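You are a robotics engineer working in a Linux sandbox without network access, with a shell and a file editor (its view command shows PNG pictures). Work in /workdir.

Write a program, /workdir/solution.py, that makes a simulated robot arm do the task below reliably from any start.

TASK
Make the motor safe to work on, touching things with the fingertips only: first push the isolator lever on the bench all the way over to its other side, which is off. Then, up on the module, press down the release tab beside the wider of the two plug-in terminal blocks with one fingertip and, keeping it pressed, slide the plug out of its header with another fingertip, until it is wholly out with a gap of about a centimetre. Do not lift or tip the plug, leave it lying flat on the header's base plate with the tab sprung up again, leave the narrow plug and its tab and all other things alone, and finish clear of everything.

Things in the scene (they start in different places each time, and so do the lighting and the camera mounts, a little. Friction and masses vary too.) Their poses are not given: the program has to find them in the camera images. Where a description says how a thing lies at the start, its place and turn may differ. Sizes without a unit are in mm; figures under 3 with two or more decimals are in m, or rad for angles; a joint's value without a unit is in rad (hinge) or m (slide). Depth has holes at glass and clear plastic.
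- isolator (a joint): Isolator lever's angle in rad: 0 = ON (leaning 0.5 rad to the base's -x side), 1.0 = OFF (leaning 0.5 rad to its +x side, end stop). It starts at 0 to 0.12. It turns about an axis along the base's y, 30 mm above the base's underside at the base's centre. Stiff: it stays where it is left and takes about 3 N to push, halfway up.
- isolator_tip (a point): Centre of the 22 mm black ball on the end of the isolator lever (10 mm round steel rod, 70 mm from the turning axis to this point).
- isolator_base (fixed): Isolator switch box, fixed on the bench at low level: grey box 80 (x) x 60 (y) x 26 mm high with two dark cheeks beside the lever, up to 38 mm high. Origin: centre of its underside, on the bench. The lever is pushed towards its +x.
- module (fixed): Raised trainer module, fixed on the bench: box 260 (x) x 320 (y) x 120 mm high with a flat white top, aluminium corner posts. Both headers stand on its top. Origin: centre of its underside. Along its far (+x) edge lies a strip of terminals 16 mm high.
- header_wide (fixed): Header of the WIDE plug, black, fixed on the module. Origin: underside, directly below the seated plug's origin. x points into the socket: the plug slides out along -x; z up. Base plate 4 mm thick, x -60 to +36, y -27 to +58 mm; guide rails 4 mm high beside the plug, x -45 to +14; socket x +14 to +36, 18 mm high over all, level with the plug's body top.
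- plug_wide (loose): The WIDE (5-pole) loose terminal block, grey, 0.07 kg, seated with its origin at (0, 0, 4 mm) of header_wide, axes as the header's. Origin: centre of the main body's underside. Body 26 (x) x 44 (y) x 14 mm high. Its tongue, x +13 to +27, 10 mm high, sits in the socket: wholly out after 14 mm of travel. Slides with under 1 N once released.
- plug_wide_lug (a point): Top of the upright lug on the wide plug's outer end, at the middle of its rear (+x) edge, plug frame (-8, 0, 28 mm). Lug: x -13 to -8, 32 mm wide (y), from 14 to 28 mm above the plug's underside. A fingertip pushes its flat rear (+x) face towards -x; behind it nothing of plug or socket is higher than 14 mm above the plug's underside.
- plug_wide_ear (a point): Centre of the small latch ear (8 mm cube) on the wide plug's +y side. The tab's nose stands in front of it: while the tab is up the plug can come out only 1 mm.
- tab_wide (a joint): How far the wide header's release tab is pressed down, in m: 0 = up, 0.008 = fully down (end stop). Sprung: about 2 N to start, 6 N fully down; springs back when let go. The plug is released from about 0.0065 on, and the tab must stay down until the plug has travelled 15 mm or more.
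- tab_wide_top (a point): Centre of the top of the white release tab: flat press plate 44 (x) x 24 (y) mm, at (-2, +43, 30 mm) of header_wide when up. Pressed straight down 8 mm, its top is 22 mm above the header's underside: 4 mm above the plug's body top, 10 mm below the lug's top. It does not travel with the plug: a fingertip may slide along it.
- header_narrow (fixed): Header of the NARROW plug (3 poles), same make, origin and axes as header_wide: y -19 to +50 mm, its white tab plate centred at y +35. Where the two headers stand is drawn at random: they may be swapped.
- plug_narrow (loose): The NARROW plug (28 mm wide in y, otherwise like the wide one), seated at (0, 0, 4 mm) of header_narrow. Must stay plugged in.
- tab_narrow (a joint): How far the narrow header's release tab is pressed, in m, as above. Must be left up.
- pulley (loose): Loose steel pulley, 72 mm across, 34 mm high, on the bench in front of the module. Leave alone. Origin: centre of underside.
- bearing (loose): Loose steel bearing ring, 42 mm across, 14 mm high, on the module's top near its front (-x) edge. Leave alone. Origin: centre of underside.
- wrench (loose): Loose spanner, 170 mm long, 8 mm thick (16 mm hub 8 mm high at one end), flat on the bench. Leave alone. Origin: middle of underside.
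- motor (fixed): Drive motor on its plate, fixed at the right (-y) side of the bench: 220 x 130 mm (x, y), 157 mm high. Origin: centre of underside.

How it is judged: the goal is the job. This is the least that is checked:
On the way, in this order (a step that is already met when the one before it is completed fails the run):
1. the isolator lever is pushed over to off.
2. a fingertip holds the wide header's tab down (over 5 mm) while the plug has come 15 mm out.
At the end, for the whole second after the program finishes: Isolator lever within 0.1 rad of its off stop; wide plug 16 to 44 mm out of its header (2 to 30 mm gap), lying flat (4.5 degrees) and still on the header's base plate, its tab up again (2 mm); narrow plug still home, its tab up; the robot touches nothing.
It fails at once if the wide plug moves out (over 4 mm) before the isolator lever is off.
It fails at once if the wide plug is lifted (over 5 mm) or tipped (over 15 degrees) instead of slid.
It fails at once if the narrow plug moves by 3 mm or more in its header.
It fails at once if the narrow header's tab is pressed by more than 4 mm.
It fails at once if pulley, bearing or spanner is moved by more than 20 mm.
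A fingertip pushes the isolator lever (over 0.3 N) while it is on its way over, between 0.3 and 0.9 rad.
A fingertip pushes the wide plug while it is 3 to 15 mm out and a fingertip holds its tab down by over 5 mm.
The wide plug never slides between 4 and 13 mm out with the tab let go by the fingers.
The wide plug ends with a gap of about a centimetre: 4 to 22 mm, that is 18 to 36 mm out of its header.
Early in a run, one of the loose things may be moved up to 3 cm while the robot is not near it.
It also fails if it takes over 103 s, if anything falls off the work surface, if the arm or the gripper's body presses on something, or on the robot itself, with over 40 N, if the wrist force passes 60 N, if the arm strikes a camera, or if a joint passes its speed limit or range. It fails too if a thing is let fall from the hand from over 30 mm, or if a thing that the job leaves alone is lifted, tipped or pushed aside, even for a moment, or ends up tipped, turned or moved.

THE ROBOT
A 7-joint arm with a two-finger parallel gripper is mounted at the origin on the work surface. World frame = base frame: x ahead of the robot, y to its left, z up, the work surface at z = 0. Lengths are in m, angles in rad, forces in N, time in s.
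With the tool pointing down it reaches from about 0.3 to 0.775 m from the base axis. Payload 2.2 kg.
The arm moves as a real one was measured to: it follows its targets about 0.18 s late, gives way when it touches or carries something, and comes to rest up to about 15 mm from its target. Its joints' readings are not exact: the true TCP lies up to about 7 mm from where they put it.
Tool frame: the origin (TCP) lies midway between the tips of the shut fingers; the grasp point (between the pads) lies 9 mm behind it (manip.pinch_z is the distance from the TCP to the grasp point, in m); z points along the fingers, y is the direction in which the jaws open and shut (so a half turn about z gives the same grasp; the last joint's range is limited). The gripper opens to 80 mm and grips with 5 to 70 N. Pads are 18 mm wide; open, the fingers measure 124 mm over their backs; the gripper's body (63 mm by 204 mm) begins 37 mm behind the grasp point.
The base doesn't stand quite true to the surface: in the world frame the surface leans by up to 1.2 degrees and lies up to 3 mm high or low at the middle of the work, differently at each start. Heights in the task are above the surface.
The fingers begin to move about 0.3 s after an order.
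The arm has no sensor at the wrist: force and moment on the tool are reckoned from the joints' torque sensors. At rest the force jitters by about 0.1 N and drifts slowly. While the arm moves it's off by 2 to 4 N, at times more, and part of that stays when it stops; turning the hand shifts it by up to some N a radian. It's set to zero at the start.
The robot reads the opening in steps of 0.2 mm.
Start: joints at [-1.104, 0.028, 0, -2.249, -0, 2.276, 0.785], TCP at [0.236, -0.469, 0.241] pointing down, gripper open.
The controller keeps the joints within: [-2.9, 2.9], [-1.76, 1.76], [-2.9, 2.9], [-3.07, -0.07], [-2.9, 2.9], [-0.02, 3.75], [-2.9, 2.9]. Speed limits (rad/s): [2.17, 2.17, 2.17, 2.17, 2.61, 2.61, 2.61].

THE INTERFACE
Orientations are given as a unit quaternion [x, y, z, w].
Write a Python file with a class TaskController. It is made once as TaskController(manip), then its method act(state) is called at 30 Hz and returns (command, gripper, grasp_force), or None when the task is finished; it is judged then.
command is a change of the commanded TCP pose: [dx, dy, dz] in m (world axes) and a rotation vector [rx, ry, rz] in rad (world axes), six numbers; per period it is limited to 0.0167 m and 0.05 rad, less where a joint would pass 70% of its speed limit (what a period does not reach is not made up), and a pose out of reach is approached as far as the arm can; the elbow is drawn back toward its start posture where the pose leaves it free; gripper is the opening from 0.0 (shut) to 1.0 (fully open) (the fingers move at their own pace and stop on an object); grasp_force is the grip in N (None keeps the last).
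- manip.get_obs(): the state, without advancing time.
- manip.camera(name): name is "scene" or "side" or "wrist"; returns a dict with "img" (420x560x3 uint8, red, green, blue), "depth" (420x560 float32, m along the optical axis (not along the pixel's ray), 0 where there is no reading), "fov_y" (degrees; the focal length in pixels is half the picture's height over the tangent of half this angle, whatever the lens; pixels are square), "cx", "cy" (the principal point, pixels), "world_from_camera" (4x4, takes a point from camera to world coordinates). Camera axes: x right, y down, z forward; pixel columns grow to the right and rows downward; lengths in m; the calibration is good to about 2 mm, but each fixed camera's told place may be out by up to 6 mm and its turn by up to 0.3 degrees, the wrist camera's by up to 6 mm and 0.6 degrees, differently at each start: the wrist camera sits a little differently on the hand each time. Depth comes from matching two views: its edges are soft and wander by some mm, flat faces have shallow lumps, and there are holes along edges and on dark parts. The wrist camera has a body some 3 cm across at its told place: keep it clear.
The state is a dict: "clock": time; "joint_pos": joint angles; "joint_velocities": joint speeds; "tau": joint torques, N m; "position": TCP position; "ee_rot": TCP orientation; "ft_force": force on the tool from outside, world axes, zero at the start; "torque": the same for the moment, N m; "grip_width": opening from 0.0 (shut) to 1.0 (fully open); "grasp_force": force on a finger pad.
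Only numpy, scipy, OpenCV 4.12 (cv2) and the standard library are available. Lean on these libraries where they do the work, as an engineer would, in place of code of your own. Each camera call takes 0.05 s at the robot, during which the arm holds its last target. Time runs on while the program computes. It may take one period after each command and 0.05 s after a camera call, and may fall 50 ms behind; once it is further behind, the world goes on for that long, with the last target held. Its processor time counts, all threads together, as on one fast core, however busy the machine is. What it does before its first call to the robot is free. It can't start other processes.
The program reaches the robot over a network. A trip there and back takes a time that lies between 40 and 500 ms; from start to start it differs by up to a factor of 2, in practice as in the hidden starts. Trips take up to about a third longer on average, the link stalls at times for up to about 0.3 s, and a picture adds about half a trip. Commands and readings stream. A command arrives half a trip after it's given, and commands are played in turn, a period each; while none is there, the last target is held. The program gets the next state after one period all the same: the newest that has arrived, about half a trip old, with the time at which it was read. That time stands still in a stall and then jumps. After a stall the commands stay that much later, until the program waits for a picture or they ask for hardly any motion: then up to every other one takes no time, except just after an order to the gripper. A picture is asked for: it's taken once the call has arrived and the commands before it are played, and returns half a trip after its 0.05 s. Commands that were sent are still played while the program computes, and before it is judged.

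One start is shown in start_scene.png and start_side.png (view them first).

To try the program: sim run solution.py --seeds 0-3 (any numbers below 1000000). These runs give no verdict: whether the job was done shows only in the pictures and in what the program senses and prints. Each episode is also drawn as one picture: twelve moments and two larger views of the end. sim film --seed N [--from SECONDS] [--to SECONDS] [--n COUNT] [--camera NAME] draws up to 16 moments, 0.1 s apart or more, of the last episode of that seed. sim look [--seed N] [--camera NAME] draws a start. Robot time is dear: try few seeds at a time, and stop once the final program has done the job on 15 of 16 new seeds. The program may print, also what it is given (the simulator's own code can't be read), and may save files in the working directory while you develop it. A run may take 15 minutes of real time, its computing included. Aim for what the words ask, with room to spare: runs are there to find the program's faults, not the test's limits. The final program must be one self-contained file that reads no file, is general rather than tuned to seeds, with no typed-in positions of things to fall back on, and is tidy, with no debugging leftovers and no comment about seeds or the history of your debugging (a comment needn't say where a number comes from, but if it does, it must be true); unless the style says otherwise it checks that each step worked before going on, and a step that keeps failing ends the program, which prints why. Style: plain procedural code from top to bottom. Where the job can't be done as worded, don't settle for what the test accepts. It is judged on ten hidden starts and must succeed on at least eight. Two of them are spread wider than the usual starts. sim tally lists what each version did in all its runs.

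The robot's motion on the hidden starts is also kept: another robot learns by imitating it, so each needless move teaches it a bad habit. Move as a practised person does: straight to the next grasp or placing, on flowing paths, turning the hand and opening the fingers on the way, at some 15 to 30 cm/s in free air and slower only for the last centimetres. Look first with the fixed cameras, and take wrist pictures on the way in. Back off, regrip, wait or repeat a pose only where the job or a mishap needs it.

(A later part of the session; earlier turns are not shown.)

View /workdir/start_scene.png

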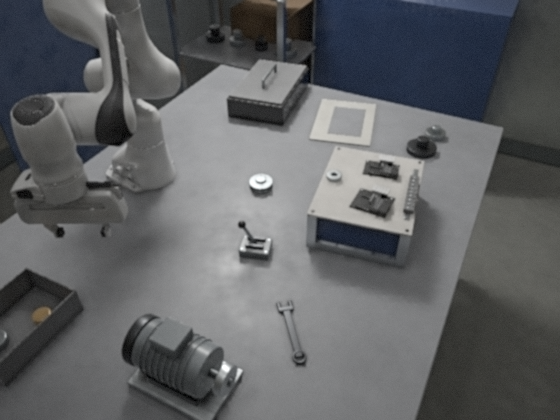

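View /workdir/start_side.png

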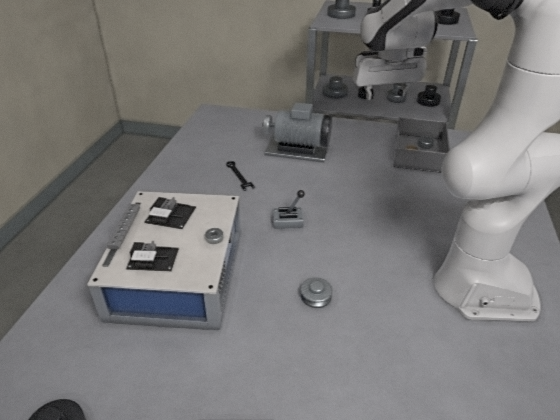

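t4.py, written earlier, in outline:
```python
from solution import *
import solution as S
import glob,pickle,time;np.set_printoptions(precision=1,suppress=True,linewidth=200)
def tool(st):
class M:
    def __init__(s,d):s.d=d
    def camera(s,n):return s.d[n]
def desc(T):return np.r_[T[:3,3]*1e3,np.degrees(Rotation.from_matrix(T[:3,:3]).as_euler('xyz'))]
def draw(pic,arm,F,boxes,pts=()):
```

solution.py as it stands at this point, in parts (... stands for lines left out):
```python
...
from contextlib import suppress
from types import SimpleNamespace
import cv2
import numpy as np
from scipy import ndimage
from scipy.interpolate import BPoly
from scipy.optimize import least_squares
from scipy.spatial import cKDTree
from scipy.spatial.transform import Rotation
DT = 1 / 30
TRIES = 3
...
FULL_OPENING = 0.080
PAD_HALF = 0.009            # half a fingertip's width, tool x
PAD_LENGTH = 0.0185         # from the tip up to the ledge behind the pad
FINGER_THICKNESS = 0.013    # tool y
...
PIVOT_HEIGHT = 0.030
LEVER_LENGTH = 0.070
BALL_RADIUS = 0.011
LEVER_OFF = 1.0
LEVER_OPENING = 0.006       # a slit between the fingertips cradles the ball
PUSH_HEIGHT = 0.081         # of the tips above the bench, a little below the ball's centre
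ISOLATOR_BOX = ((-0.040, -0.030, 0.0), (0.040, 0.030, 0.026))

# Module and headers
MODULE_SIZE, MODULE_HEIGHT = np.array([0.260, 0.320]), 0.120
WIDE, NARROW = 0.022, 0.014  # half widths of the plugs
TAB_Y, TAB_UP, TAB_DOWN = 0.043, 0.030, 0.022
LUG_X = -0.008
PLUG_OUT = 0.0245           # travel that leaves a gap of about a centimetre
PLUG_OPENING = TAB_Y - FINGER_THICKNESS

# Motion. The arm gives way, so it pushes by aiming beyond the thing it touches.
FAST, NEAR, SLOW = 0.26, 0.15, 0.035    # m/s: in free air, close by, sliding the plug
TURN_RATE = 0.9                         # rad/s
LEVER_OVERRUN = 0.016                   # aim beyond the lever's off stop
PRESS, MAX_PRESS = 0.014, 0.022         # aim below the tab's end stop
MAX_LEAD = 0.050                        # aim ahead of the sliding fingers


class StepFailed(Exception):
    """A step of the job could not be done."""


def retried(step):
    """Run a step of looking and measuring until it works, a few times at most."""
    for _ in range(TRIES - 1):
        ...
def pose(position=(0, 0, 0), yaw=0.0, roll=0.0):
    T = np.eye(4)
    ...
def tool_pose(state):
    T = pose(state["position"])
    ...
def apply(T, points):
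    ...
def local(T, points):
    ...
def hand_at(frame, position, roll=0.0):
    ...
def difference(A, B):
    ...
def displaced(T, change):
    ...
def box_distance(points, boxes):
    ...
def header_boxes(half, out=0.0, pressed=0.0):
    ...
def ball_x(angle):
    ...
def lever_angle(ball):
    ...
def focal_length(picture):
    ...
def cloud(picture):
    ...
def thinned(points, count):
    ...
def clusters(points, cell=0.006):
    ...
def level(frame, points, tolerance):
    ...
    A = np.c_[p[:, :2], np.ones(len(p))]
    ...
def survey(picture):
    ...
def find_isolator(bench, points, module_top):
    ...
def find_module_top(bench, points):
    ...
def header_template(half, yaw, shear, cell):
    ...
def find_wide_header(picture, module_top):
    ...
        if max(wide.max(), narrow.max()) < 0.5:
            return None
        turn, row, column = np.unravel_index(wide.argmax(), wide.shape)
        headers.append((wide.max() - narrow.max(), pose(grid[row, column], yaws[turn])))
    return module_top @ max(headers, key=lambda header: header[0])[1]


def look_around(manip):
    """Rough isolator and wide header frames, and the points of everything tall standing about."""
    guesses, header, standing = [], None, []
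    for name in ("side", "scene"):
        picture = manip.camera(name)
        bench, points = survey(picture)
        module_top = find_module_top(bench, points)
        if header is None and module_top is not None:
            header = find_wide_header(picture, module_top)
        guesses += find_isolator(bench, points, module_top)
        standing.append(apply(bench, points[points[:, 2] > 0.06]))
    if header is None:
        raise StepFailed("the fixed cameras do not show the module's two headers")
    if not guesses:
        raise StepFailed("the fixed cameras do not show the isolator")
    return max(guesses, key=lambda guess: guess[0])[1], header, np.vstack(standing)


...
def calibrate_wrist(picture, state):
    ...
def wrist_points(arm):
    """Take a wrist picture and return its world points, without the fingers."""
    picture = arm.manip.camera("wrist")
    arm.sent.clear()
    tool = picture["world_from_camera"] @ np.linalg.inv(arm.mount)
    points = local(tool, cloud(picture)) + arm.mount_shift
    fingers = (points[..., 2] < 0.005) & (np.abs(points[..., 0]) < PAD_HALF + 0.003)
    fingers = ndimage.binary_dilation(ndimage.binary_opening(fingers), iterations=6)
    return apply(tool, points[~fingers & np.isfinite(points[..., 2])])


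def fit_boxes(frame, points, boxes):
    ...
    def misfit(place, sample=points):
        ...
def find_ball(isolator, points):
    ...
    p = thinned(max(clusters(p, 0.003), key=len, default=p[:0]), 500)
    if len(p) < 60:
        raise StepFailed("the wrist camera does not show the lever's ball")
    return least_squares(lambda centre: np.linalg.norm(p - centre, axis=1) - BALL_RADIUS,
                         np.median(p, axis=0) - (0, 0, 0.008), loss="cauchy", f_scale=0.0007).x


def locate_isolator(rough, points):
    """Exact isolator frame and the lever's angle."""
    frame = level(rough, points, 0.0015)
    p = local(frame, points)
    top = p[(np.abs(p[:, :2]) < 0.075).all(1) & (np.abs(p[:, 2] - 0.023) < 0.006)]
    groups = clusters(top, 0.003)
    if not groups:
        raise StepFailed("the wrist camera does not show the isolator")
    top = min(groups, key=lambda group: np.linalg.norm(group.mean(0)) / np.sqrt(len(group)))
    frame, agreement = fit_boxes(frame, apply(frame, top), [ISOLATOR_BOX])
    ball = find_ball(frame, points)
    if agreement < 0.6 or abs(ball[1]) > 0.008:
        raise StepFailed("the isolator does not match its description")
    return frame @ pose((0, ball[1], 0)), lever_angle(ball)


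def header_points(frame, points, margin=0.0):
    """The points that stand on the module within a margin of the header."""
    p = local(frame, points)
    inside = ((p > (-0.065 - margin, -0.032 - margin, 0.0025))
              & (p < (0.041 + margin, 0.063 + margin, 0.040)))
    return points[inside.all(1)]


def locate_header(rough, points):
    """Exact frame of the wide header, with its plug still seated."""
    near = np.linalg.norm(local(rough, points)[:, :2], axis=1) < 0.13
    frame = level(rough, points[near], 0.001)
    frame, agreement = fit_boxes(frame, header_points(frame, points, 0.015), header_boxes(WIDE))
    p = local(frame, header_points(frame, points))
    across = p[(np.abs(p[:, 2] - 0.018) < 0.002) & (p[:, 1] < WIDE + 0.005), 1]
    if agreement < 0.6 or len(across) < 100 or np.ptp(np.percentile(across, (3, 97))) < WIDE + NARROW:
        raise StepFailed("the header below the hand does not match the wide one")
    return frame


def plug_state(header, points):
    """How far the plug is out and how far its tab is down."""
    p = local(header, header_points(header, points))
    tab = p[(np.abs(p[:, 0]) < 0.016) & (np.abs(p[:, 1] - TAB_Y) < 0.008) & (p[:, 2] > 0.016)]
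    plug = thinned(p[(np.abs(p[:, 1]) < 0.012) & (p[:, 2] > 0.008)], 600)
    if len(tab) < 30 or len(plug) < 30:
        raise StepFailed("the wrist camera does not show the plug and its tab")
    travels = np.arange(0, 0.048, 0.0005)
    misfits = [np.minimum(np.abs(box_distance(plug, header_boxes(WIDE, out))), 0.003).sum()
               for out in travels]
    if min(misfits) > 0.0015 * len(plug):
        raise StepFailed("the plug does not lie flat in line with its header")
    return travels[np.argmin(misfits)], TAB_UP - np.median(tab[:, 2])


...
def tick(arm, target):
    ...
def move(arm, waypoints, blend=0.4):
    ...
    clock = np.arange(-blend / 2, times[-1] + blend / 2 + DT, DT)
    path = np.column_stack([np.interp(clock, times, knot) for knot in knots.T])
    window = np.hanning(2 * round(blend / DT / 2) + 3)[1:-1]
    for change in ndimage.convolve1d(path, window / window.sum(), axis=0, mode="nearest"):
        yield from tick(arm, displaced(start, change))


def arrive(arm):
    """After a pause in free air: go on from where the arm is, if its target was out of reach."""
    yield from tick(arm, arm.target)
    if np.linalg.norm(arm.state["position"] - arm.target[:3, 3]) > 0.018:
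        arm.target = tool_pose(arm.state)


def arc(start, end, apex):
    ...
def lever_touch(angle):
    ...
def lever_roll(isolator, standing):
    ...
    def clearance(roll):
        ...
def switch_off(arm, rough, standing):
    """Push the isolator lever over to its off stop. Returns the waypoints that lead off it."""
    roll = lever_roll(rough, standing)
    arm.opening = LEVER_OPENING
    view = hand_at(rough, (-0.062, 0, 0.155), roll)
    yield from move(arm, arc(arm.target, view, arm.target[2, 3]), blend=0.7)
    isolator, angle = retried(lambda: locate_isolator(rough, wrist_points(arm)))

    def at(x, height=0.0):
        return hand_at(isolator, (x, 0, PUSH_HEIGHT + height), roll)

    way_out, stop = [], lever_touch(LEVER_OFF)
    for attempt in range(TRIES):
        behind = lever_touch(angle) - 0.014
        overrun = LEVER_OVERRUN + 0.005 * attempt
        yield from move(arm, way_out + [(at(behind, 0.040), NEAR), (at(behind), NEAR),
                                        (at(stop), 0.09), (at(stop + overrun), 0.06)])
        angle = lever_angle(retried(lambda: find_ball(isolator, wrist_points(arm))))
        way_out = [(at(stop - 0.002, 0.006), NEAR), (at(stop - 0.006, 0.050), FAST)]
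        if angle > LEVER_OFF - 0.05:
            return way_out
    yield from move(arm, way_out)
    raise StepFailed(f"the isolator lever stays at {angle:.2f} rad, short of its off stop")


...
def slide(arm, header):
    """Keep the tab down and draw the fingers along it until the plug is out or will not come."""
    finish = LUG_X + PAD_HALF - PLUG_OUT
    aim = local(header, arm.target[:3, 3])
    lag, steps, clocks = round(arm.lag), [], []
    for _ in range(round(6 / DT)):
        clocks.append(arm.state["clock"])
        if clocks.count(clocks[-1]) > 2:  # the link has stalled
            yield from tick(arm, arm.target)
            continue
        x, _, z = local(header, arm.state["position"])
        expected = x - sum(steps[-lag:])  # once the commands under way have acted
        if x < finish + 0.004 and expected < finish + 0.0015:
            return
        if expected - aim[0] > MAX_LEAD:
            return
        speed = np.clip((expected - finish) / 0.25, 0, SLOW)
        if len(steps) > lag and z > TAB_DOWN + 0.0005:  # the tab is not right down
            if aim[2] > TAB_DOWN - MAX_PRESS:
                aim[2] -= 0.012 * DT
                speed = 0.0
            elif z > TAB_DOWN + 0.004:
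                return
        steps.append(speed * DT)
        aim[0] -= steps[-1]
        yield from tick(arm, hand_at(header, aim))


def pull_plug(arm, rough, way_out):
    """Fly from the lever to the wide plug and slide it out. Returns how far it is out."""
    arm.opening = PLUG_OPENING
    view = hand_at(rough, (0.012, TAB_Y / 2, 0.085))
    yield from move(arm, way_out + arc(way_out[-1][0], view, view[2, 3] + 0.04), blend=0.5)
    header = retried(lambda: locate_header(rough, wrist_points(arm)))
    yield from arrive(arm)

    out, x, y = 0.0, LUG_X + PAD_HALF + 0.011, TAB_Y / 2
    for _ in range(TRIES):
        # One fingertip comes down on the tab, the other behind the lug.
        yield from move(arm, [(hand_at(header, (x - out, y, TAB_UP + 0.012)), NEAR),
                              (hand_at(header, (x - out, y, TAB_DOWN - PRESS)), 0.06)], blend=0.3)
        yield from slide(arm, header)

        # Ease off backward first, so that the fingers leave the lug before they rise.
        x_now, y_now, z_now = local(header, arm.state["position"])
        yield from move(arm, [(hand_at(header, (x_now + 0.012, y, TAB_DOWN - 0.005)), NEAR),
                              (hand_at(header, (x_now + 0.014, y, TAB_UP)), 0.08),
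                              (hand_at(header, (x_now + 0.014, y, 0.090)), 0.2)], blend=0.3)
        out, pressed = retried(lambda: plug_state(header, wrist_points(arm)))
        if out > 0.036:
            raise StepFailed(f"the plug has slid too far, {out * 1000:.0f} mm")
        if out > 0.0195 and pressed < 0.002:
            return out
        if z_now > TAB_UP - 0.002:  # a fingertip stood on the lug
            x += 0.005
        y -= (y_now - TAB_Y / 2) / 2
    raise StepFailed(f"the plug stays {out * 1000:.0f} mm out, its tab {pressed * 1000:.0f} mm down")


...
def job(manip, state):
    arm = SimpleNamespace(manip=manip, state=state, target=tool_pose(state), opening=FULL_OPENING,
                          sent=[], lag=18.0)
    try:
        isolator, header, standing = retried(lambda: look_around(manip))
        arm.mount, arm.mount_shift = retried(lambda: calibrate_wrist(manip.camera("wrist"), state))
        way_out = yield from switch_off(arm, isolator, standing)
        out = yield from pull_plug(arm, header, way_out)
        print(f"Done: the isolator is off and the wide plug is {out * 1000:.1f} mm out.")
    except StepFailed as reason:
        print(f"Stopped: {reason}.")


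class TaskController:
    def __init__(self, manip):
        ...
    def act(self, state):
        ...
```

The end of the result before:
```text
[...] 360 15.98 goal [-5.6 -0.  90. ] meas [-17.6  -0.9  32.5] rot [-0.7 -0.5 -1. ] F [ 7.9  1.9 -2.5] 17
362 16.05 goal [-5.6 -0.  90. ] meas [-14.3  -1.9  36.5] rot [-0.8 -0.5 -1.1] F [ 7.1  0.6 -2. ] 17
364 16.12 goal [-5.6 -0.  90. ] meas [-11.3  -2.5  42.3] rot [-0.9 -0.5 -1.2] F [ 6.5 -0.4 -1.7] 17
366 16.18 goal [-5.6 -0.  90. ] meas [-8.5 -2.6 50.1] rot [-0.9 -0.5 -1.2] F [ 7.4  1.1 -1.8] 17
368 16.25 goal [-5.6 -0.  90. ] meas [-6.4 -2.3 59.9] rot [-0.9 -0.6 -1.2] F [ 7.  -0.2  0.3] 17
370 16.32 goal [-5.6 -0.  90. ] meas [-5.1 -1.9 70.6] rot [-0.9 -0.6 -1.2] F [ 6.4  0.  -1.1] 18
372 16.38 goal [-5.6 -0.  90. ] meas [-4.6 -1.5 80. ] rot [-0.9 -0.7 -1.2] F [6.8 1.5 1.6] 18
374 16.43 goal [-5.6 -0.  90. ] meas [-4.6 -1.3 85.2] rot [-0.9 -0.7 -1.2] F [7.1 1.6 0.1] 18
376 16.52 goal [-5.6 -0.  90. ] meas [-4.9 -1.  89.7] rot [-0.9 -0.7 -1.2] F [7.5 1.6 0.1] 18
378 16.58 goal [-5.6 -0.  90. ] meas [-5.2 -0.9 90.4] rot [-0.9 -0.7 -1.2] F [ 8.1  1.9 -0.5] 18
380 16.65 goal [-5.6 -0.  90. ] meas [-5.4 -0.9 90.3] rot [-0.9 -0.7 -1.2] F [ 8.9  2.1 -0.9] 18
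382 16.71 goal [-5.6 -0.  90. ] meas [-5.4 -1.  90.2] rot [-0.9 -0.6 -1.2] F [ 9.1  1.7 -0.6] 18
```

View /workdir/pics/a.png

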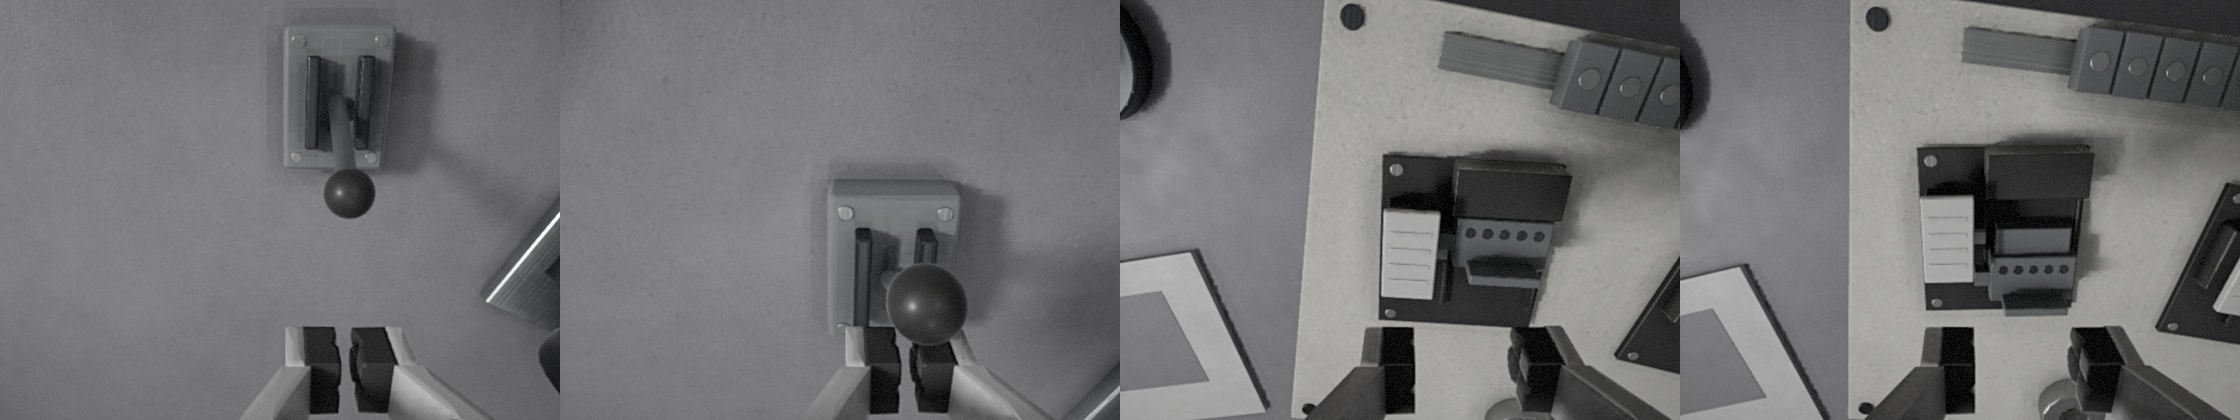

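```bash
cd /workdir; cat ed.py - > e2.py <<'E'
between("FAST, NEAR, SLOW","class StepFailed",'''FAST, NEAR = 0.26, 0.15                 # m/s in free air and close to things
SLIDE, CREEP = 0.040, 0.012             # m/s drawing the plug, and over its last millimetres
TURN_RATE = 0.9                         # rad/s
LEVER_OVERRUN = 0.016                   # aim beyond the lever's off stop
PRESS, MAX_PRESS = 0.014, 0.022         # aim below the tab's end stop
MIN_LEAD, MAX_LEAD = 0.019, 0.050       # aim ahead of the fingers that drag on the tab


''')
rep("round(arm.lag), [], []","round(arm.lag) + 3, [], []")
rep("round(6 / DT)","round(8 / DT)")
rep('''        speed = np.clip((expected - finish) / 0.25, 0, SLOW)
''','''        top_speed = SLIDE if aim[0] > finish - MIN_LEAD else CREEP
        speed = np.clip((expected - finish) / 0.2, 0, top_speed)
''')
rep("if x < finish + 0.004 and expected < finish + 0.0015:","if x < finish + 0.003 and expected < finish + 0.001:")
rep("PLUG_OUT = 0.0245","PLUG_OUT = 0.0245")
open('solution.py','w').write(s)
E
python3 e2.py; mv data/run_* old; cat solution.py shim.py > dev.py; sim run dev.py --seeds 7,9-13
cat > summ.py <<'E'
from t4 import *
for f in sorted(glob.glob('data/run_*')):
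    L=pickle.load(open(f,'rb'));ev={e[0]:e for e in L['ev']};pt=[p[1] for p in L['pics']]
    iso=ev['locate_isolator'][2][0];H=ev['locate_header'][2];ri,rh,_=ev['look_around'][2]
    P=np.array([t[2]['position'] for t in L['t']]);G=np.array([t[0][:3,3] for t in L['t']])
    a=local(iso,P[pt[3]:pt[4]+1])*1e3;a=a[a[:,0]>-48]
    b=local(H,P[pt[5]:])*1e3-[0,21.5,0];g=local(H,G[pt[5]:])*1e3;k=b[:,2]<24.5;i=np.argmax(b[:,2]<33)
    print(f[9:19],'r%.2f'%np.hypot(*H[:2,3]),'coarse',local(iso,ri[:3,3])*1e3,local(H,rh[:3,3])*1e3,'lever y',np.array([a[:,1].min(),a[:,1].max()]),'zmax %.0f'%a[:,2].max(),'| land',b[i,:2],'y',np.array([b[k,1].min(),b[k,1].max()]),'z %.1f'%np.median(b[k,2]),'xend %.1f aim %.1f %.1f'%(b[:,0].min(),g[:,0].min(),g[:,2].min()),'t %.1f'%(k.sum()/30),'out %.1f'%(ev['plug_state'][2][0]*1e3))
E
python3 summ.py
```

```text
seed 7: ran (18.02 s, 0.2 s of it while the program computed)
  peaks (forces smoothed over 0.04 s; joint_speed as a share of its limit): {'wrist_N': 9.07, 'joint_speed': 0.29}
  printed:
    Done: the isolator is off and the wide plug is 28.0 mm out.
    data/run_4257271133.pkl [('lever_roll', 0), ('lever_angle', 0.0735), ('lever_angle', 1.0452), ('plug_state', [0.028, -0.0001])]
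seed 9: ran (18.77 s, 0.09 s of it while the program computed)
  peaks (forces smoothed over 0.04 s; joint_speed as a share of its limit): {'wrist_N': 9.33, 'joint_speed': 0.2}
  printed:
    Done: the isolator is off and the wide plug is 24.5 mm out.
    data/run_4262147002.pkl [('lever_roll', 0), ('lever_angle', -0.0041), ('lever_angle', 0.9929), ('plug_state', [0.0245, 0.0003])]
seed 10: ran (18.44 s, 0.06 s of it while the program computed)
  peaks (forces smoothed over 0.04 s; joint_speed as a share of its limit): {'wrist_N': 10.34, 'joint_speed': 0.3}
  printed:
    Done: the isolator is off and the wide plug is 25.5 mm out.
    data/run_4260506838.pkl [('lever_roll', 0), ('lever_angle', 0.0941), ('lever_angle', 1.0174), ('plug_state', [0.0255, -0.0001])]
seed 11: ran (17.56 s, 0.13 s of it while the program computed)
  peaks (forces smoothed over 0.04 s; joint_speed as a share of its limit): {'wrist_N': 12.57, 'joint_speed': 0.26}
  printed:
    Done: the isolator is off and the wide plug is 23.0 mm out.
    data/run_4262404823.pkl [('lever_roll', 0), ('lever_angle', 0.0098), ('lever_angle', 0.9991), ('plug_state', [0.023, -0.0006])]
seed 12: ran (19.37 s, 0.1 s of it while the program computed)
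  peaks (forces smoothed over 0.04 s; joint_speed as a share of its limit): {'wrist_N': 10.61, 'joint_speed': 0.37}
  printed:
    Done: the isolator is off and the wide plug is 23.5 mm out.
    data/run_4278259811.pkl [('lever_roll', 0.3), ('lever_angle', 0.0127), ('lever_angle', 0.999), ('plug_state', [0.0235, -0.0005])]
seed 13: ran (18.47 s, 0.07 s of it while the program computed)
  peaks (forces smoothed over 0.04 s; joint_speed as a share of its limit): {'wrist_N': 10.54, 'joint_speed': 0.34}
  printed:
    Done: the isolator is off and the wide plug is 23.0 mm out.
    data/run_4280209945.pkl [('lever_roll', 0), ('lever_angle', 0.0257), ('lever_angle', 1.04), ('plug_state', [0.023, -0.0004])]
seed 7 drawn, picture: /workdir/pics/film_30_7.png
seed 9 drawn, picture: /workdir/pics/film_30_9.png
seed 10 drawn, picture: /workdir/pics/film_30_10.png
seed 11 drawn, picture: /workdir/pics/film_30_11.png
seed 12 drawn, picture: /workdir/pics/film_30_12.png
seed 13 drawn, picture: /workdir/pics/film_30_13.png
6 run
4257271133 r0.70 coarse [ 4.5  9.2 -6.3] [-1.6  6.4 -7.7] lever y [5.7 7.7] zmax 90 | land [12.2 -0.6] y [-0.5  1.4] z 21.1 xend -28.2 aim -49.6 8.0 t 2.9 out 28.0
4260506838 r0.71 coarse [ 6.2 11.2 -7.1] [-5.  14.  -7.1] lever y [5.7 6.3] zmax 91 | land [11.4 -1.7] y [-1.5 -0.2] z 20.9 xend -54.3 aim -47.3 8.0 t 3.2 out 25.5
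4262147002 r0.68 coarse [-8.2 10.7 -4.6] [-4.4 23.8 -3.9] lever y [5.9 7.7] zmax 91 | land [ 9.9 -0.6] y [-1.6 -0.1] z 21.1 xend -39.3 aim -46.2 8.0 t 3.3 out 24.5
4262404823 r0.54 coarse [-10.5   6.1  -0.2] [-1.3  4.5 -0.2] lever y [5.6 6.6] zmax 92 | land [12.8  1.2] y [1.4 4.2] z 21.9 xend -23.3 aim -49.8 8.0 t 3.6 out 23.0
4278259811 r0.59 coarse [-4.1  9.7 -1.9] [-3.6  6.3 -4.5] lever y [3.  3.2] zmax 93 | land [12.9  0.8] y [1.  4.6] z 21.2 xend -24.1 aim -49.5 8.0 t 3.2 out 23.5
4280209945 r0.68 coarse [ 3.8  6.8 -3.8] [-10.9   2.9  -5.2] lever y [2.9 5. ] zmax 89 | land [ 8.5 -1.6] y [-1.4  3. ] z 21.6 xend -23.7 aim -47.9 8.0 t 3.3 out 23.0
```

```bash
cd /workdir; python3 - <<'E'
from t4 import *
for f in sorted(glob.glob('data/run_*')):
    L=pickle.load(open(f,'rb'));ev={e[0]:e for e in L['ev']};iso=ev['locate_isolator'][2][0]
    o=[]
    for k in(3,5):
        _,i,p=L['pics'][k];T=p['world_from_camera']@np.linalg.inv(L['cal'][0])
        o+=[(T[:3,3]-L['t'][i-1][0][:3,3])*1e3,(L['t'][i+1][2]['position']-L['t'][i-1][0][:3,3])*1e3]
        if k==3:o+=[local(iso,T[:3,3])*1e3]
    print(*o)
E
cat ed.py - > e3.py <<'E'
between("def arrive(","def arc(","")
rep("    yield from arrive(arm)\n",'''    if np.linalg.norm(arm.seen_from - view[:3, 3]) > 0.025:  # the view pose was out of reach
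        arm.target = hand_at(rough, local(rough, arm.seen_from))
''')
rep("    points = local(tool, cloud(picture)) + arm.mount_shift\n","    arm.seen_from = tool[:3, 3]\n    points = local(tool, cloud(picture)) + arm.mount_shift\n")
rep('''    def at(x, height=0.0):
        return hand_at(isolator, (x, 0, PUSH_HEIGHT + height), roll)
''','''    # Joint friction swallows part of a small sideways correction, so aim a little past the line.
    y = np.clip(-0.4 * local(isolator, arm.seen_from)[1], -0.004, 0.004)

    def at(x, height=0.0):
        return hand_at(isolator, (x, y, PUSH_HEIGHT + height), roll)
''')
open('solution.py','w').write(s)
E
python3 e3.py; cat solution.py; awk 'length>101' solution.py
```

```text
[-1.3  5.3  2.4] [-0.8  5.4  0.7] [-57.4   8.5 150.5] [-12.   -1.1   1.7] [-5.1 -1.  -0.9]
[2.2 2.9 3.3] [2.5 2.7 1.2] [-53.3   7.6 151.4] [-13.1   1.1   3.3] [-5.4  1.  -1.2]
[-6.6  8.4  1.5] [-4.4  5.   1.3] [-71.3  26.  152.6] [-8.7 -1.6  3.4] [-4.4 -2.7  0.4]
[-4.6  9.2  1.6] [-3.   6.9  1. ] [-76.4   8.4 157. ] [ 2.2 -2.   6.6] [ 1.7 -1.1  3.6]
[-6.9  5.2  1. ] [-4.3  2.7  1.4] [-72.6   9.2 154. ] [-0.8  3.4  7.3] [0.1 1.2 2.6]
[2.2 1.6 4.1] [3.  1.9 1.9] [-56.3   2.  154.9] [-11.   -0.8   1. ] [-5.3 -0.9 -1.2]
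"""Switch the isolator off, then release the wide terminal plug and slide it out.

The fixed cameras place the lever and the headers roughly; a wrist picture on the way in
places each exactly. One fingertip holds the tab down and slides along it while the other
pushes the plug's lug. Poses are 4x4 matrices, lengths are in m and angles in rad.
"""
from contextlib import suppress
from types import SimpleNamespace

import cv2
import numpy as np
from scipy import ndimage
from scipy.interpolate import BPoly
from scipy.optimize import least_squares
from scipy.spatial import cKDTree
from scipy.spatial.transform import Rotation

DT = 1 / 30
TRIES = 3

# Hand
FULL_OPENING = 0.080
PAD_HALF = 0.009            # half a fingertip's width, tool x
PAD_LENGTH = 0.0185         # from the tip up to the ledge behind the pad
FINGER_THICKNESS = 0.013    # tool y

# Isolator
PIVOT_HEIGHT = 0.030
LEVER_LENGTH = 0.070
BALL_RADIUS = 0.011
LEVER_OFF = 1.0
LEVER_OPENING = 0.006       # a slit between the fingertips cradles the ball
PUSH_HEIGHT = 0.081         # of the tips above the bench, a little below the ball's centre
ISOLATOR_BOX = ((-0.040, -0.030, 0.0), (0.040, 0.030, 0.026))

# Module and headers
MODULE_SIZE, MODULE_HEIGHT = np.array([0.260, 0.320]), 0.120
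WIDE, NARROW = 0.022, 0.014  # half widths of the plugs
TAB_Y, TAB_UP, TAB_DOWN = 0.043, 0.030, 0.022
LUG_X = -0.008
PLUG_OUT = 0.0245           # travel that leaves a gap of about a centimetre
PLUG_OPENING = TAB_Y - FINGER_THICKNESS

# Motion. The arm gives way, so it pushes by aiming beyond the thing it touches.
FAST, NEAR = 0.26, 0.15                 # m/s in free air and close to things
SLIDE, CREEP = 0.040, 0.012             # m/s drawing the plug, and over its last millimetres
TURN_RATE = 0.9                         # rad/s
LEVER_OVERRUN = 0.016                   # aim beyond the lever's off stop
PRESS, MAX_PRESS = 0.014, 0.022         # aim below the tab's end stop
MIN_LEAD, MAX_LEAD = 0.019, 0.050       # aim ahead of the fingers that drag on the tab


class StepFailed(Exception):
    """A step of the job could not be done."""


def retried(step):
    """Run a step of looking and measuring until it works, a few times at most."""
    for _ in range(TRIES - 1):
        with suppress(StepFailed):
            return step()
    return step()


# ---------------------------------------------------------------- geometry

def pose(position=(0, 0, 0), yaw=0.0, roll=0.0):
    T = np.eye(4)
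    T[:3, :3] = Rotation.from_euler("xz", [roll, yaw]).as_matrix()
    T[:3, 3] = position
    return T


def tool_pose(state):
    T = pose(state["position"])
    T[:3, :3] = Rotation.from_quat(state["ee_rot"]).as_matrix()
    return T


def apply(T, points):
    return np.asarray(points) @ T[:3, :3].T + T[:3, 3]


def local(T, points):
    return (np.asarray(points) - T[:3, 3]) @ T[:3, :3]


def hand_at(frame, position, roll=0.0):
    """Tool pose with the fingers pointing down and the camera on the frame's +x side."""
    return frame @ pose(position, roll=np.pi + roll)


def difference(A, B):
    """Shift and rotation vector, in world axes, that lead from pose B to pose A."""
    turn = Rotation.from_matrix(A[:3, :3] @ B[:3, :3].T)
    return np.r_[A[:3, 3] - B[:3, 3], turn.as_rotvec()]


def displaced(T, change):
    moved = T.copy()
    moved[:3, :3] = Rotation.from_rotvec(change[3:]).as_matrix() @ T[:3, :3]
    moved[:3, 3] += change[:3]
    return moved


def box_distance(points, boxes):
    """Signed distance from points to a union of boxes, each given as (low, high) corners."""
    low, high = np.moveaxis(np.array(boxes), 1, 0)
    q = np.abs(points[..., None, :] - (low + high) / 2) - (high - low) / 2
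    return (np.linalg.norm(np.maximum(q, 0), axis=-1) + np.minimum(q.max(-1), 0)).min(-1)


def header_boxes(half, out=0.0, pressed=0.0):
    """Base plate, socket, plug body, tongue, lug and tab, in the header's frame."""
    tab = TAB_UP - pressed
    return [((-0.060, -half - 0.005, 0.0), (0.036, half + 0.036, 0.004)),
            ((0.014, -half - 0.003, 0.0), (0.036, half + 0.003, 0.018)),
            ((-0.013 - out, -half, 0.0), (0.013 - out, half, 0.018)),
            ((-out, -half + 0.003, 0.0), (0.027 - out, half - 0.003, 0.014)),
            ((-0.013 - out, -half + 0.006, 0.0), (LUG_X - out, half - 0.006, 0.032)),
            ((-0.024, half + 0.009, tab - 0.004), (0.020, half + 0.033, tab))]


def ball_x(angle):
    """The x of the ball's centre in the isolator's frame at this lever angle."""
    return LEVER_LENGTH * np.sin(angle - LEVER_OFF / 2)


def lever_angle(ball):
    return np.arcsin(np.clip(ball[0] / LEVER_LENGTH, -1, 1)) + LEVER_OFF / 2


# ---------------------------------------------------------------- point clouds

def focal_length(picture):
    return picture["depth"].shape[0] / 2 / np.tan(np.radians(picture["fov_y"]) / 2)


def cloud(picture):
    """World point of every pixel; NaN where there is no depth."""
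    depth = np.where(picture["depth"] > 0, picture["depth"], np.nan)
    row, column = np.indices(depth.shape)
    scale = depth / focal_length(picture)
    points = np.dstack([(column - picture["cx"]) * scale, (row - picture["cy"]) * scale, depth])
    return apply(picture["world_from_camera"], points)


def thinned(points, count):
    return points[::max(1, len(points) // count)]


def clusters(points, cell=0.006):
    """Groups of points that hang together when seen from above."""
    if len(points) == 0:
        return []
    cells = tuple(((points[:, :2] - points[:, :2].min(0)) / cell).astype(int).T)
    grid = np.zeros(np.max(cells, axis=1) + 1, bool)
    grid[cells] = True
    labels = ndimage.label(grid, np.ones((3, 3)))[0][cells]
    return [points[labels == i] for i in np.flatnonzero(np.bincount(labels) >= 8)]


def level(frame, points, tolerance):
    """Lay a frame's xy plane into the dominant flat surface near it."""
    p = local(frame, points)
    p = thinned(p[np.abs(p[:, 2]) < 0.04], 6000)
    if len(p) < 300:
        raise StepFailed("a supporting surface is not in view")
    A = np.c_[p[:, :2], np.ones(len(p))]
    plane = np.array([0, 0, np.median(p[:, 2])])
    for factor in (6, 3, 1.5, 1, 1):
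        inliers = np.abs(A @ plane - p[:, 2]) < factor * tolerance
        plane = np.linalg.lstsq(A[inliers], p[inliers, 2], rcond=None)[0]
    return frame @ displaced(np.eye(4), np.array([0, 0, plane[2], plane[1], -plane[0], 0]))


# ---------------------------------------------------------------- fixed cameras

def survey(picture):
    """The bench's frame as this camera sees it, and the points within reach in that frame."""
    points = cloud(picture).reshape(-1, 3)
    x, y, z = points.T
    points = points[(x > 0.2) & (x < 0.9) & (np.abs(y) < 0.65) & (z > -0.05) & (z < 0.2)]
    bench = level(np.eye(4), points, 0.0035)
    points = local(bench, points)
    # The middle of the work lies nearer to z = 0 than the depth can tell.
    bench[2, 3] -= apply(bench, (0.5, 0, 0))[2]
    return bench, points


def find_isolator(bench, points, module_top):
    """Scored guesses at the isolator's frame: a small thing at ball height leaning over a low box."""
    if module_top is not None:
        on_module = np.abs(local(module_top, apply(bench, points))[:, :2]) < MODULE_SIZE / 2 + 0.015
        points = points[~on_module.all(1)]
    guesses = []
    for group in clusters(points[points[:, 2] > 0.06]):
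        top = np.percentile(group[:, 2], 95)
        if not 0.075 < top < 0.115 or np.ptp(group[:, :2], axis=0).max() > 0.10:
            continue
        below_ball = np.r_[np.median(group[group[:, 2] > top - 0.015, :2], axis=0), 0]
        near = points[np.linalg.norm(points - below_ball, axis=1) < 0.11]
        votes = np.select([near[:, 2] < 0.012, near[:, 2] < 0.042], [-1, 1], 0)
        for yaw in np.radians(np.arange(-120, 121, 4)):
            frame = pose(below_ball, yaw) @ pose((-ball_x(0.06), 0, 0))
            on_box = (np.abs(local(frame, near)[:, :2]) < ISOLATOR_BOX[1][:2]).all(1)
            if votes[on_box].sum() > 60:
                guesses.append((votes[on_box].sum(), bench @ frame))
    return guesses


def find_module_top(bench, points):
    """Frame in the middle of the module's top, x along its shorter side, away from the robot."""
    for group in sorted(clusters(points[np.abs(points[:, 2] - MODULE_HEIGHT) < 0.009]),
                        key=len, reverse=True):
        centre, size, turn = cv2.minAreaRect(group[:, :2].astype(np.float32))
        if np.allclose(sorted(size), MODULE_SIZE, atol=0.05):
            yaw = np.radians(turn) + (np.pi / 2 if size[0] > size[1] else 0)
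            return bench @ pose((*centre, MODULE_HEIGHT), (yaw + np.pi / 2) % np.pi - np.pi / 2)
    return None


def header_template(half, yaw, shear, cell):
    """How a header looks in a plan view made from a slanting camera; its origin is central."""
    fine, size = 4, 2 * round(0.072 / cell) + 1
    canvas = np.ones((fine * size, fine * size), np.float32)
    for box, shade in zip(header_boxes(half), (0.3, 0.3, 0.55, 0.55, 0.55, 1.0)):
        corners = apply(pose(yaw=yaw), np.array(np.meshgrid(*zip(*box))).reshape(3, -1).T)
        pixels = (corners[:, :2] + corners[:, 2:] * shear) * fine / cell + (fine * size - 1) / 2
        cv2.fillConvexPoly(canvas, cv2.convexHull(np.round(pixels).astype(np.int32)), shade)
    return cv2.resize(canvas, (size, size), interpolation=cv2.INTER_AREA)


def find_wide_header(picture, module_top):
    """Rough frame of the wide header: match both widths in a plan view of the module's top."""
    cell = 0.002
    grid = np.dstack(np.meshgrid(np.arange(-0.19, 0.19, cell), np.arange(-0.21, 0.21, cell), 0.0))
    camera = picture["world_from_camera"]
    rays = local(camera, apply(module_top, grid))
    pixels = rays[..., :2] / rays[..., 2:] * focal_length(picture) + (picture["cx"], picture["cy"])
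    grey = cv2.cvtColor(picture["img"], cv2.COLOR_RGB2GRAY).astype(np.float32)
    plan = cv2.remap(grey, pixels.astype(np.float32), None, cv2.INTER_LINEAR)
    on_top = (np.abs(grid[..., :2]) < MODULE_SIZE / 2 - 0.005).all(-1)
    plan[~on_top] = np.median(plan[on_top])

    eye = local(module_top, camera[:3, 3])
    yaws = np.radians(np.arange(-33, 34, 3))
    scores = np.array([[cv2.matchTemplate(plan, header_template(half, yaw, -eye[:2] / eye[2], cell),
                                          cv2.TM_CCOEFF_NORMED) for yaw in yaws]
                       for half in (WIDE, NARROW)])
    margin = (plan.shape[0] - scores.shape[2]) // 2
    grid = grid[margin:-margin, margin:-margin]

    free, headers = np.ones(grid.shape[:2], bool), []
    for _ in range(2):
        peak = np.unravel_index(np.argmax(scores.max((0, 1)) * free), free.shape)
        distance = np.linalg.norm(grid - grid[peak], axis=-1)
        wide, narrow = scores * (distance < 0.03)
        free &= distance > 0.08
        if max(wide.max(), narrow.max()) < 0.5:
            return None
        turn, row, column = np.unravel_index(wide.argmax(), wide.shape)
        headers.append((wide.max() - narrow.max(), pose(grid[row, column], yaws[turn])))
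    return module_top @ max(headers, key=lambda header: header[0])[1]


def look_around(manip):
    """Rough isolator and wide header frames, and the points of everything tall standing about."""
    guesses, header, standing = [], None, []
    for name in ("side", "scene"):
        picture = manip.camera(name)
        bench, points = survey(picture)
        module_top = find_module_top(bench, points)
        if header is None and module_top is not None:
            header = find_wide_header(picture, module_top)
        guesses += find_isolator(bench, points, module_top)
        standing.append(apply(bench, points[points[:, 2] > 0.06]))
    if header is None:
        raise StepFailed("the fixed cameras do not show the module's two headers")
    if not guesses:
        raise StepFailed("the fixed cameras do not show the isolator")
    return max(guesses, key=lambda guess: guess[0])[1], header, np.vstack(standing)


# ---------------------------------------------------------------- wrist camera

def calibrate_wrist(picture, state):
    """The camera's told pose on the hand, and the shift that puts the fingertips it sees right."""
    tool, opening = tool_pose(state), state["grip_width"] * FULL_OPENING
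    points = local(tool, cloud(picture).reshape(-1, 3))
    points = thinned(points[(points[:, 2] < 0) & (points[:, 2] > -0.035)], 6000)
    shift = np.zeros(3)
    for reach in (0.010, 0.005, 0.002, 0.0015):
        x, y, z = (points + shift).T
        depth_in = np.abs(y) - opening / 2
        beside = (z > -PAD_LENGTH + 0.003) & (z < -0.006)
        across = (depth_in > 0.002) & (depth_in < 0.007)
        along = np.abs(x) < PAD_HALF - 0.003
        front = x[beside & across] - PAD_HALF
        left, right = (side * depth_in[beside & along & (side * y > 0)] for side in (1, -1))
        ledge = z[across & along] + PAD_LENGTH
        faces = [face[np.abs(face) < reach] for face in (front, left, right, ledge)]
        front, left, right, ledge = (np.median(f) if len(f) > 10 else 0.0 for f in faces)
        shift -= (front, (left + right) / 2, ledge)
    if np.linalg.norm(shift) > 0.012:
        raise StepFailed("the wrist camera does not show the fingertips where they should be")
    return np.linalg.inv(tool) @ picture["world_from_camera"], shift


def wrist_points(arm):
    """Take a wrist picture and return its world points, without the fingers."""
    picture = arm.manip.camera("wrist")
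    arm.sent.clear()
    tool = picture["world_from_camera"] @ np.linalg.inv(arm.mount)
    arm.seen_from = tool[:3, 3]
    points = local(tool, cloud(picture)) + arm.mount_shift
    fingers = (points[..., 2] < 0.005) & (np.abs(points[..., 0]) < PAD_HALF + 0.003)
    fingers = ndimage.binary_dilation(ndimage.binary_opening(fingers), iterations=6)
    return apply(tool, points[~fingers & np.isfinite(points[..., 2])])


def fit_boxes(frame, points, boxes):
    """Slide and turn a frame in its plane until the boxes fit the points."""
    points = thinned(local(frame, points), 2000)
    if len(points) < 100:
        raise StepFailed("the wrist camera shows nothing where the fixed cameras did")

    def misfit(place, sample=points):
        return box_distance(local(pose((*place[:2], 0), place[2]), sample), boxes)

    steps = np.linspace(-0.028, 0.028, 9)
    guesses = np.array(np.meshgrid(steps, steps, (-0.15, 0, 0.15))).reshape(3, -1).T
    few = thinned(points, 120)
    place = min(guesses, key=lambda guess: np.minimum(np.abs(misfit(guess, few)), 0.006).sum())
    for loss in ("soft_l1", "cauchy"):
        place = least_squares(misfit, place, loss=loss, f_scale=0.001, x_scale=(1, 1, 30),
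                              ftol=1e-4, max_nfev=15).x
    return frame @ pose((*place[:2], 0), place[2]), np.mean(np.abs(misfit(place)) < 0.002)


def find_ball(isolator, points):
    """Centre of the lever's ball, in the isolator's frame."""
    p = local(isolator, points)
    off_circle = np.abs(np.hypot(p[:, 0], p[:, 2] - PIVOT_HEIGHT) - LEVER_LENGTH)
    p = p[(off_circle < BALL_RADIUS + 0.006) & (np.abs(p[:, 1]) < 0.025) & (p[:, 2] > 0.085)]
    p = thinned(max(clusters(p, 0.003), key=len, default=p[:0]), 500)
    if len(p) < 60:
        raise StepFailed("the wrist camera does not show the lever's ball")
    return least_squares(lambda centre: np.linalg.norm(p - centre, axis=1) - BALL_RADIUS,
                         np.median(p, axis=0) - (0, 0, 0.008), loss="cauchy", f_scale=0.0007).x


def locate_isolator(rough, points):
    """Exact isolator frame and the lever's angle."""
    frame = level(rough, points, 0.0015)
    p = local(frame, points)
    top = p[(np.abs(p[:, :2]) < 0.075).all(1) & (np.abs(p[:, 2] - 0.023) < 0.006)]
    groups = clusters(top, 0.003)
    if not groups:
        raise StepFailed("the wrist camera does not show the isolator")
    top = min(groups, key=lambda group: np.linalg.norm(group.mean(0)) / np.sqrt(len(group)))
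    frame, agreement = fit_boxes(frame, apply(frame, top), [ISOLATOR_BOX])
    ball = find_ball(frame, points)
    if agreement < 0.6 or abs(ball[1]) > 0.008:
        raise StepFailed("the isolator does not match its description")
    return frame @ pose((0, ball[1], 0)), lever_angle(ball)


def header_points(frame, points, margin=0.0):
    """The points that stand on the module within a margin of the header."""
    p = local(frame, points)
    inside = ((p > (-0.065 - margin, -0.032 - margin, 0.0025))
              & (p < (0.041 + margin, 0.063 + margin, 0.040)))
    return points[inside.all(1)]


def locate_header(rough, points):
    """Exact frame of the wide header, with its plug still seated."""
    near = np.linalg.norm(local(rough, points)[:, :2], axis=1) < 0.13
    frame = level(rough, points[near], 0.001)
    frame, agreement = fit_boxes(frame, header_points(frame, points, 0.015), header_boxes(WIDE))
    p = local(frame, header_points(frame, points))
    across = p[(np.abs(p[:, 2] - 0.018) < 0.002) & (p[:, 1] < WIDE + 0.005), 1]
    if agreement < 0.6 or len(across) < 100 or np.ptp(np.percentile(across, (3, 97))) < WIDE + NARROW:
        raise StepFailed("the header below the hand does not match the wide one")
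    return frame


def plug_state(header, points):
    """How far the plug is out and how far its tab is down."""
    p = local(header, header_points(header, points))
    tab = p[(np.abs(p[:, 0]) < 0.016) & (np.abs(p[:, 1] - TAB_Y) < 0.008) & (p[:, 2] > 0.016)]
    plug = thinned(p[(np.abs(p[:, 1]) < 0.012) & (p[:, 2] > 0.008)], 600)
    if len(tab) < 30 or len(plug) < 30:
        raise StepFailed("the wrist camera does not show the plug and its tab")
    travels = np.arange(0, 0.048, 0.0005)
    misfits = [np.minimum(np.abs(box_distance(plug, header_boxes(WIDE, out))), 0.003).sum()
               for out in travels]
    if min(misfits) > 0.0015 * len(plug):
        raise StepFailed("the plug does not lie flat in line with its header")
    return travels[np.argmin(misfits)], TAB_UP - np.median(tab[:, 2])


# ---------------------------------------------------------------- motion

def tick(arm, target):
    """Command one period. Fast moves show how many periods a reading trails its command."""
    change = difference(target, arm.target)
    arm.target = target
    arm.sent.append(target[:3, 3])
    clock = arm.state["clock"]
    arm.state = yield change, arm.opening / FULL_OPENING, None
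    recent = np.array(arm.sent[:-45:-1])
    age = np.linalg.norm(recent - arm.state["position"], axis=1).argmin()
    if arm.state["clock"] > clock and age + 1 < len(recent):
        if np.linalg.norm(recent[age] - recent[age + 1]) > NEAR * DT:
            arm.lag += 0.1 * (age - arm.lag)


def move(arm, waypoints, blend=0.4):
    """Flow through (pose, speed) waypoints, rounding the start, corners and end over blend s."""
    start = arm.target
    knots = np.array([np.zeros(6)] + [difference(T, start) for T, _ in waypoints])
    legs = np.diff(knots, axis=0)
    spans = np.maximum(np.linalg.norm(legs[:, :3], axis=1) / [speed for _, speed in waypoints],
                       np.linalg.norm(legs[:, 3:], axis=1) / TURN_RATE)
    times = np.r_[0, np.cumsum(spans + 1e-6)]
    clock = np.arange(-blend / 2, times[-1] + blend / 2 + DT, DT)
    path = np.column_stack([np.interp(clock, times, knot) for knot in knots.T])
    window = np.hanning(2 * round(blend / DT / 2) + 3)[1:-1]
    for change in ndimage.convolve1d(path, window / window.sum(), axis=0, mode="nearest"):
        yield from tick(arm, displaced(start, change))


def arc(start, end, apex):
    """Waypoints of a flight that leaves start toward the height apex and comes down on end."""
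    change = difference(end, start)
    rise = np.array([0, 0, apex - start[2, 3], 0, 0, 0])
    controls = np.array([np.zeros(6), rise, np.r_[change[:2], rise[2], change[3:]], change])
    curve = BPoly(controls[:, None], [0, 1])
    return [(displaced(start, curve(t)), FAST) for t in np.linspace(0, 1, 17)[1:]]


# ---------------------------------------------------------------- the isolator

def lever_touch(angle):
    """The TCP's x, in the isolator's frame, when the fingertips meet the ball at this angle."""
    return ball_x(angle) - BALL_RADIUS - PAD_HALF


def lever_roll(isolator, standing):
    """The least sideways tilt that keeps the hand's body and camera clear of tall neighbours."""
    body = [(x, y, -0.046) for x in (-0.032, 0, 0.032) for y in np.linspace(-0.102, 0.102, 11)]
    camera = [(x, y, -0.072) for x in (0.070, 0.105) for y in (-0.04, 0, 0.04)]
    neighbours = cKDTree(standing[np.linalg.norm(local(isolator, standing)[:, :2], axis=1) > 0.055])
    stroke = np.linspace(lever_touch(0) - 0.015, lever_touch(LEVER_OFF), 6)

    def clearance(roll):
        swept = np.vstack([apply(hand_at(isolator, (x, 0, PUSH_HEIGHT), roll), body + camera)
                           for x in stroke])
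        return neighbours.query(swept, k=[5], distance_upper_bound=0.025)[0].min()

    return max((0, 0.1, -0.1, 0.2, -0.2, 0.3, -0.3, 0.4, -0.4), key=clearance)


def switch_off(arm, rough, standing):
    """Push the isolator lever over to its off stop. Returns the waypoints that lead off it."""
    roll = lever_roll(rough, standing)
    arm.opening = LEVER_OPENING
    view = hand_at(rough, (-0.062, 0, 0.155), roll)
    yield from move(arm, arc(arm.target, view, arm.target[2, 3]), blend=0.7)
    isolator, angle = retried(lambda: locate_isolator(rough, wrist_points(arm)))

    # Joint friction swallows part of a small sideways correction, so aim a little past the line.
    y = np.clip(-0.4 * local(isolator, arm.seen_from)[1], -0.004, 0.004)

    def at(x, height=0.0):
        return hand_at(isolator, (x, y, PUSH_HEIGHT + height), roll)

    way_out, stop = [], lever_touch(LEVER_OFF)
    for attempt in range(TRIES):
        behind = lever_touch(angle) - 0.014
        overrun = LEVER_OVERRUN + 0.005 * attempt
        yield from move(arm, way_out + [(at(behind, 0.040), NEAR), (at(behind), NEAR),
                                        (at(stop), 0.09), (at(stop + overrun), 0.06)])
        angle = lever_angle(retried(lambda: find_ball(isolator, wrist_points(arm))))
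        way_out = [(at(stop - 0.002, 0.006), NEAR), (at(stop - 0.006, 0.050), FAST)]
        if angle > LEVER_OFF - 0.05:
            return way_out
    yield from move(arm, way_out)
    raise StepFailed(f"the isolator lever stays at {angle:.2f} rad, short of its off stop")


# ---------------------------------------------------------------- the plug

def slide(arm, header):
    """Keep the tab down and draw the fingers along it until the plug is out or will not come."""
    finish = LUG_X + PAD_HALF - PLUG_OUT
    aim = local(header, arm.target[:3, 3])
    lag, steps, clocks = round(arm.lag) + 3, [], []
    for _ in range(round(8 / DT)):
        clocks.append(arm.state["clock"])
        if clocks.count(clocks[-1]) > 2:  # the link has stalled
            yield from tick(arm, arm.target)
            continue
        x, _, z = local(header, arm.state["position"])
        expected = x - sum(steps[-lag:])  # once the commands under way have acted
        if x < finish + 0.003 and expected < finish + 0.001:
            return
        if expected - aim[0] > MAX_LEAD:
            return
        top_speed = SLIDE if aim[0] > finish - MIN_LEAD else CREEP
        speed = np.clip((expected - finish) / 0.2, 0, top_speed)
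        if len(steps) > lag and z > TAB_DOWN + 0.0005:  # the tab is not right down
            if aim[2] > TAB_DOWN - MAX_PRESS:
                aim[2] -= 0.012 * DT
                speed = 0.0
            elif z > TAB_DOWN + 0.004:
                return
        steps.append(speed * DT)
        aim[0] -= steps[-1]
        yield from tick(arm, hand_at(header, aim))


def pull_plug(arm, rough, way_out):
    """Fly from the lever to the wide plug and slide it out. Returns how far it is out."""
    arm.opening = PLUG_OPENING
    view = hand_at(rough, (0.012, TAB_Y / 2, 0.085))
    yield from move(arm, way_out + arc(way_out[-1][0], view, view[2, 3] + 0.04), blend=0.5)
    header = retried(lambda: locate_header(rough, wrist_points(arm)))
    if np.linalg.norm(arm.seen_from - view[:3, 3]) > 0.025:  # the view pose was out of reach
        arm.target = hand_at(rough, local(rough, arm.seen_from))

    out, x, y = 0.0, LUG_X + PAD_HALF + 0.011, TAB_Y / 2
    for _ in range(TRIES):
        # One fingertip comes down on the tab, the other behind the lug.
        yield from move(arm, [(hand_at(header, (x - out, y, TAB_UP + 0.012)), NEAR),
                              (hand_at(header, (x - out, y, TAB_DOWN - PRESS)), 0.06)], blend=0.3)
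        yield from slide(arm, header)

        # Ease off backward first, so that the fingers leave the lug before they rise.
        x_now, y_now, z_now = local(header, arm.state["position"])
        yield from move(arm, [(hand_at(header, (x_now + 0.012, y, TAB_DOWN - 0.005)), NEAR),
                              (hand_at(header, (x_now + 0.014, y, TAB_UP)), 0.08),
                              (hand_at(header, (x_now + 0.014, y, 0.090)), 0.2)], blend=0.3)
        out, pressed = retried(lambda: plug_state(header, wrist_points(arm)))
        if out > 0.036:
            raise StepFailed(f"the plug has slid too far, {out * 1000:.0f} mm")
        if out > 0.0195 and pressed < 0.002:
            return out
        if z_now > TAB_UP - 0.002:  # a fingertip stood on the lug
            x += 0.005
        y -= (y_now - TAB_Y / 2) / 2
    raise StepFailed(f"the plug stays {out * 1000:.0f} mm out, its tab {pressed * 1000:.0f} mm down")


# ---------------------------------------------------------------- the job

def job(manip, state):
    arm = SimpleNamespace(manip=manip, state=state, target=tool_pose(state), opening=FULL_OPENING,
                          sent=[], lag=18.0)
    try:
        isolator, header, standing = retried(lambda: look_around(manip))
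        arm.mount, arm.mount_shift = retried(lambda: calibrate_wrist(manip.camera("wrist"), state))
        way_out = yield from switch_off(arm, isolator, standing)
        out = yield from pull_plug(arm, header, way_out)
        print(f"Done: the isolator is off and the wide plug is {out * 1000:.1f} mm out.")
    except StepFailed as reason:
        print(f"Stopped: {reason}.")


class TaskController:
    def __init__(self, manip):
        self.manip = manip
        self.steps = None

    def act(self, state):
        if self.steps is None:
            self.steps = job(self.manip, state)
            return next(self.steps, None)
        try:
            return self.steps.send(state)
        except StopIteration:
            return None
    """Scored guesses at the isolator's frame: a small thing at ball height leaning over a low box."""
    if agreement < 0.6 or len(across) < 100 or np.ptp(np.percentile(across, (3, 97))) < WIDE + NARROW:
```

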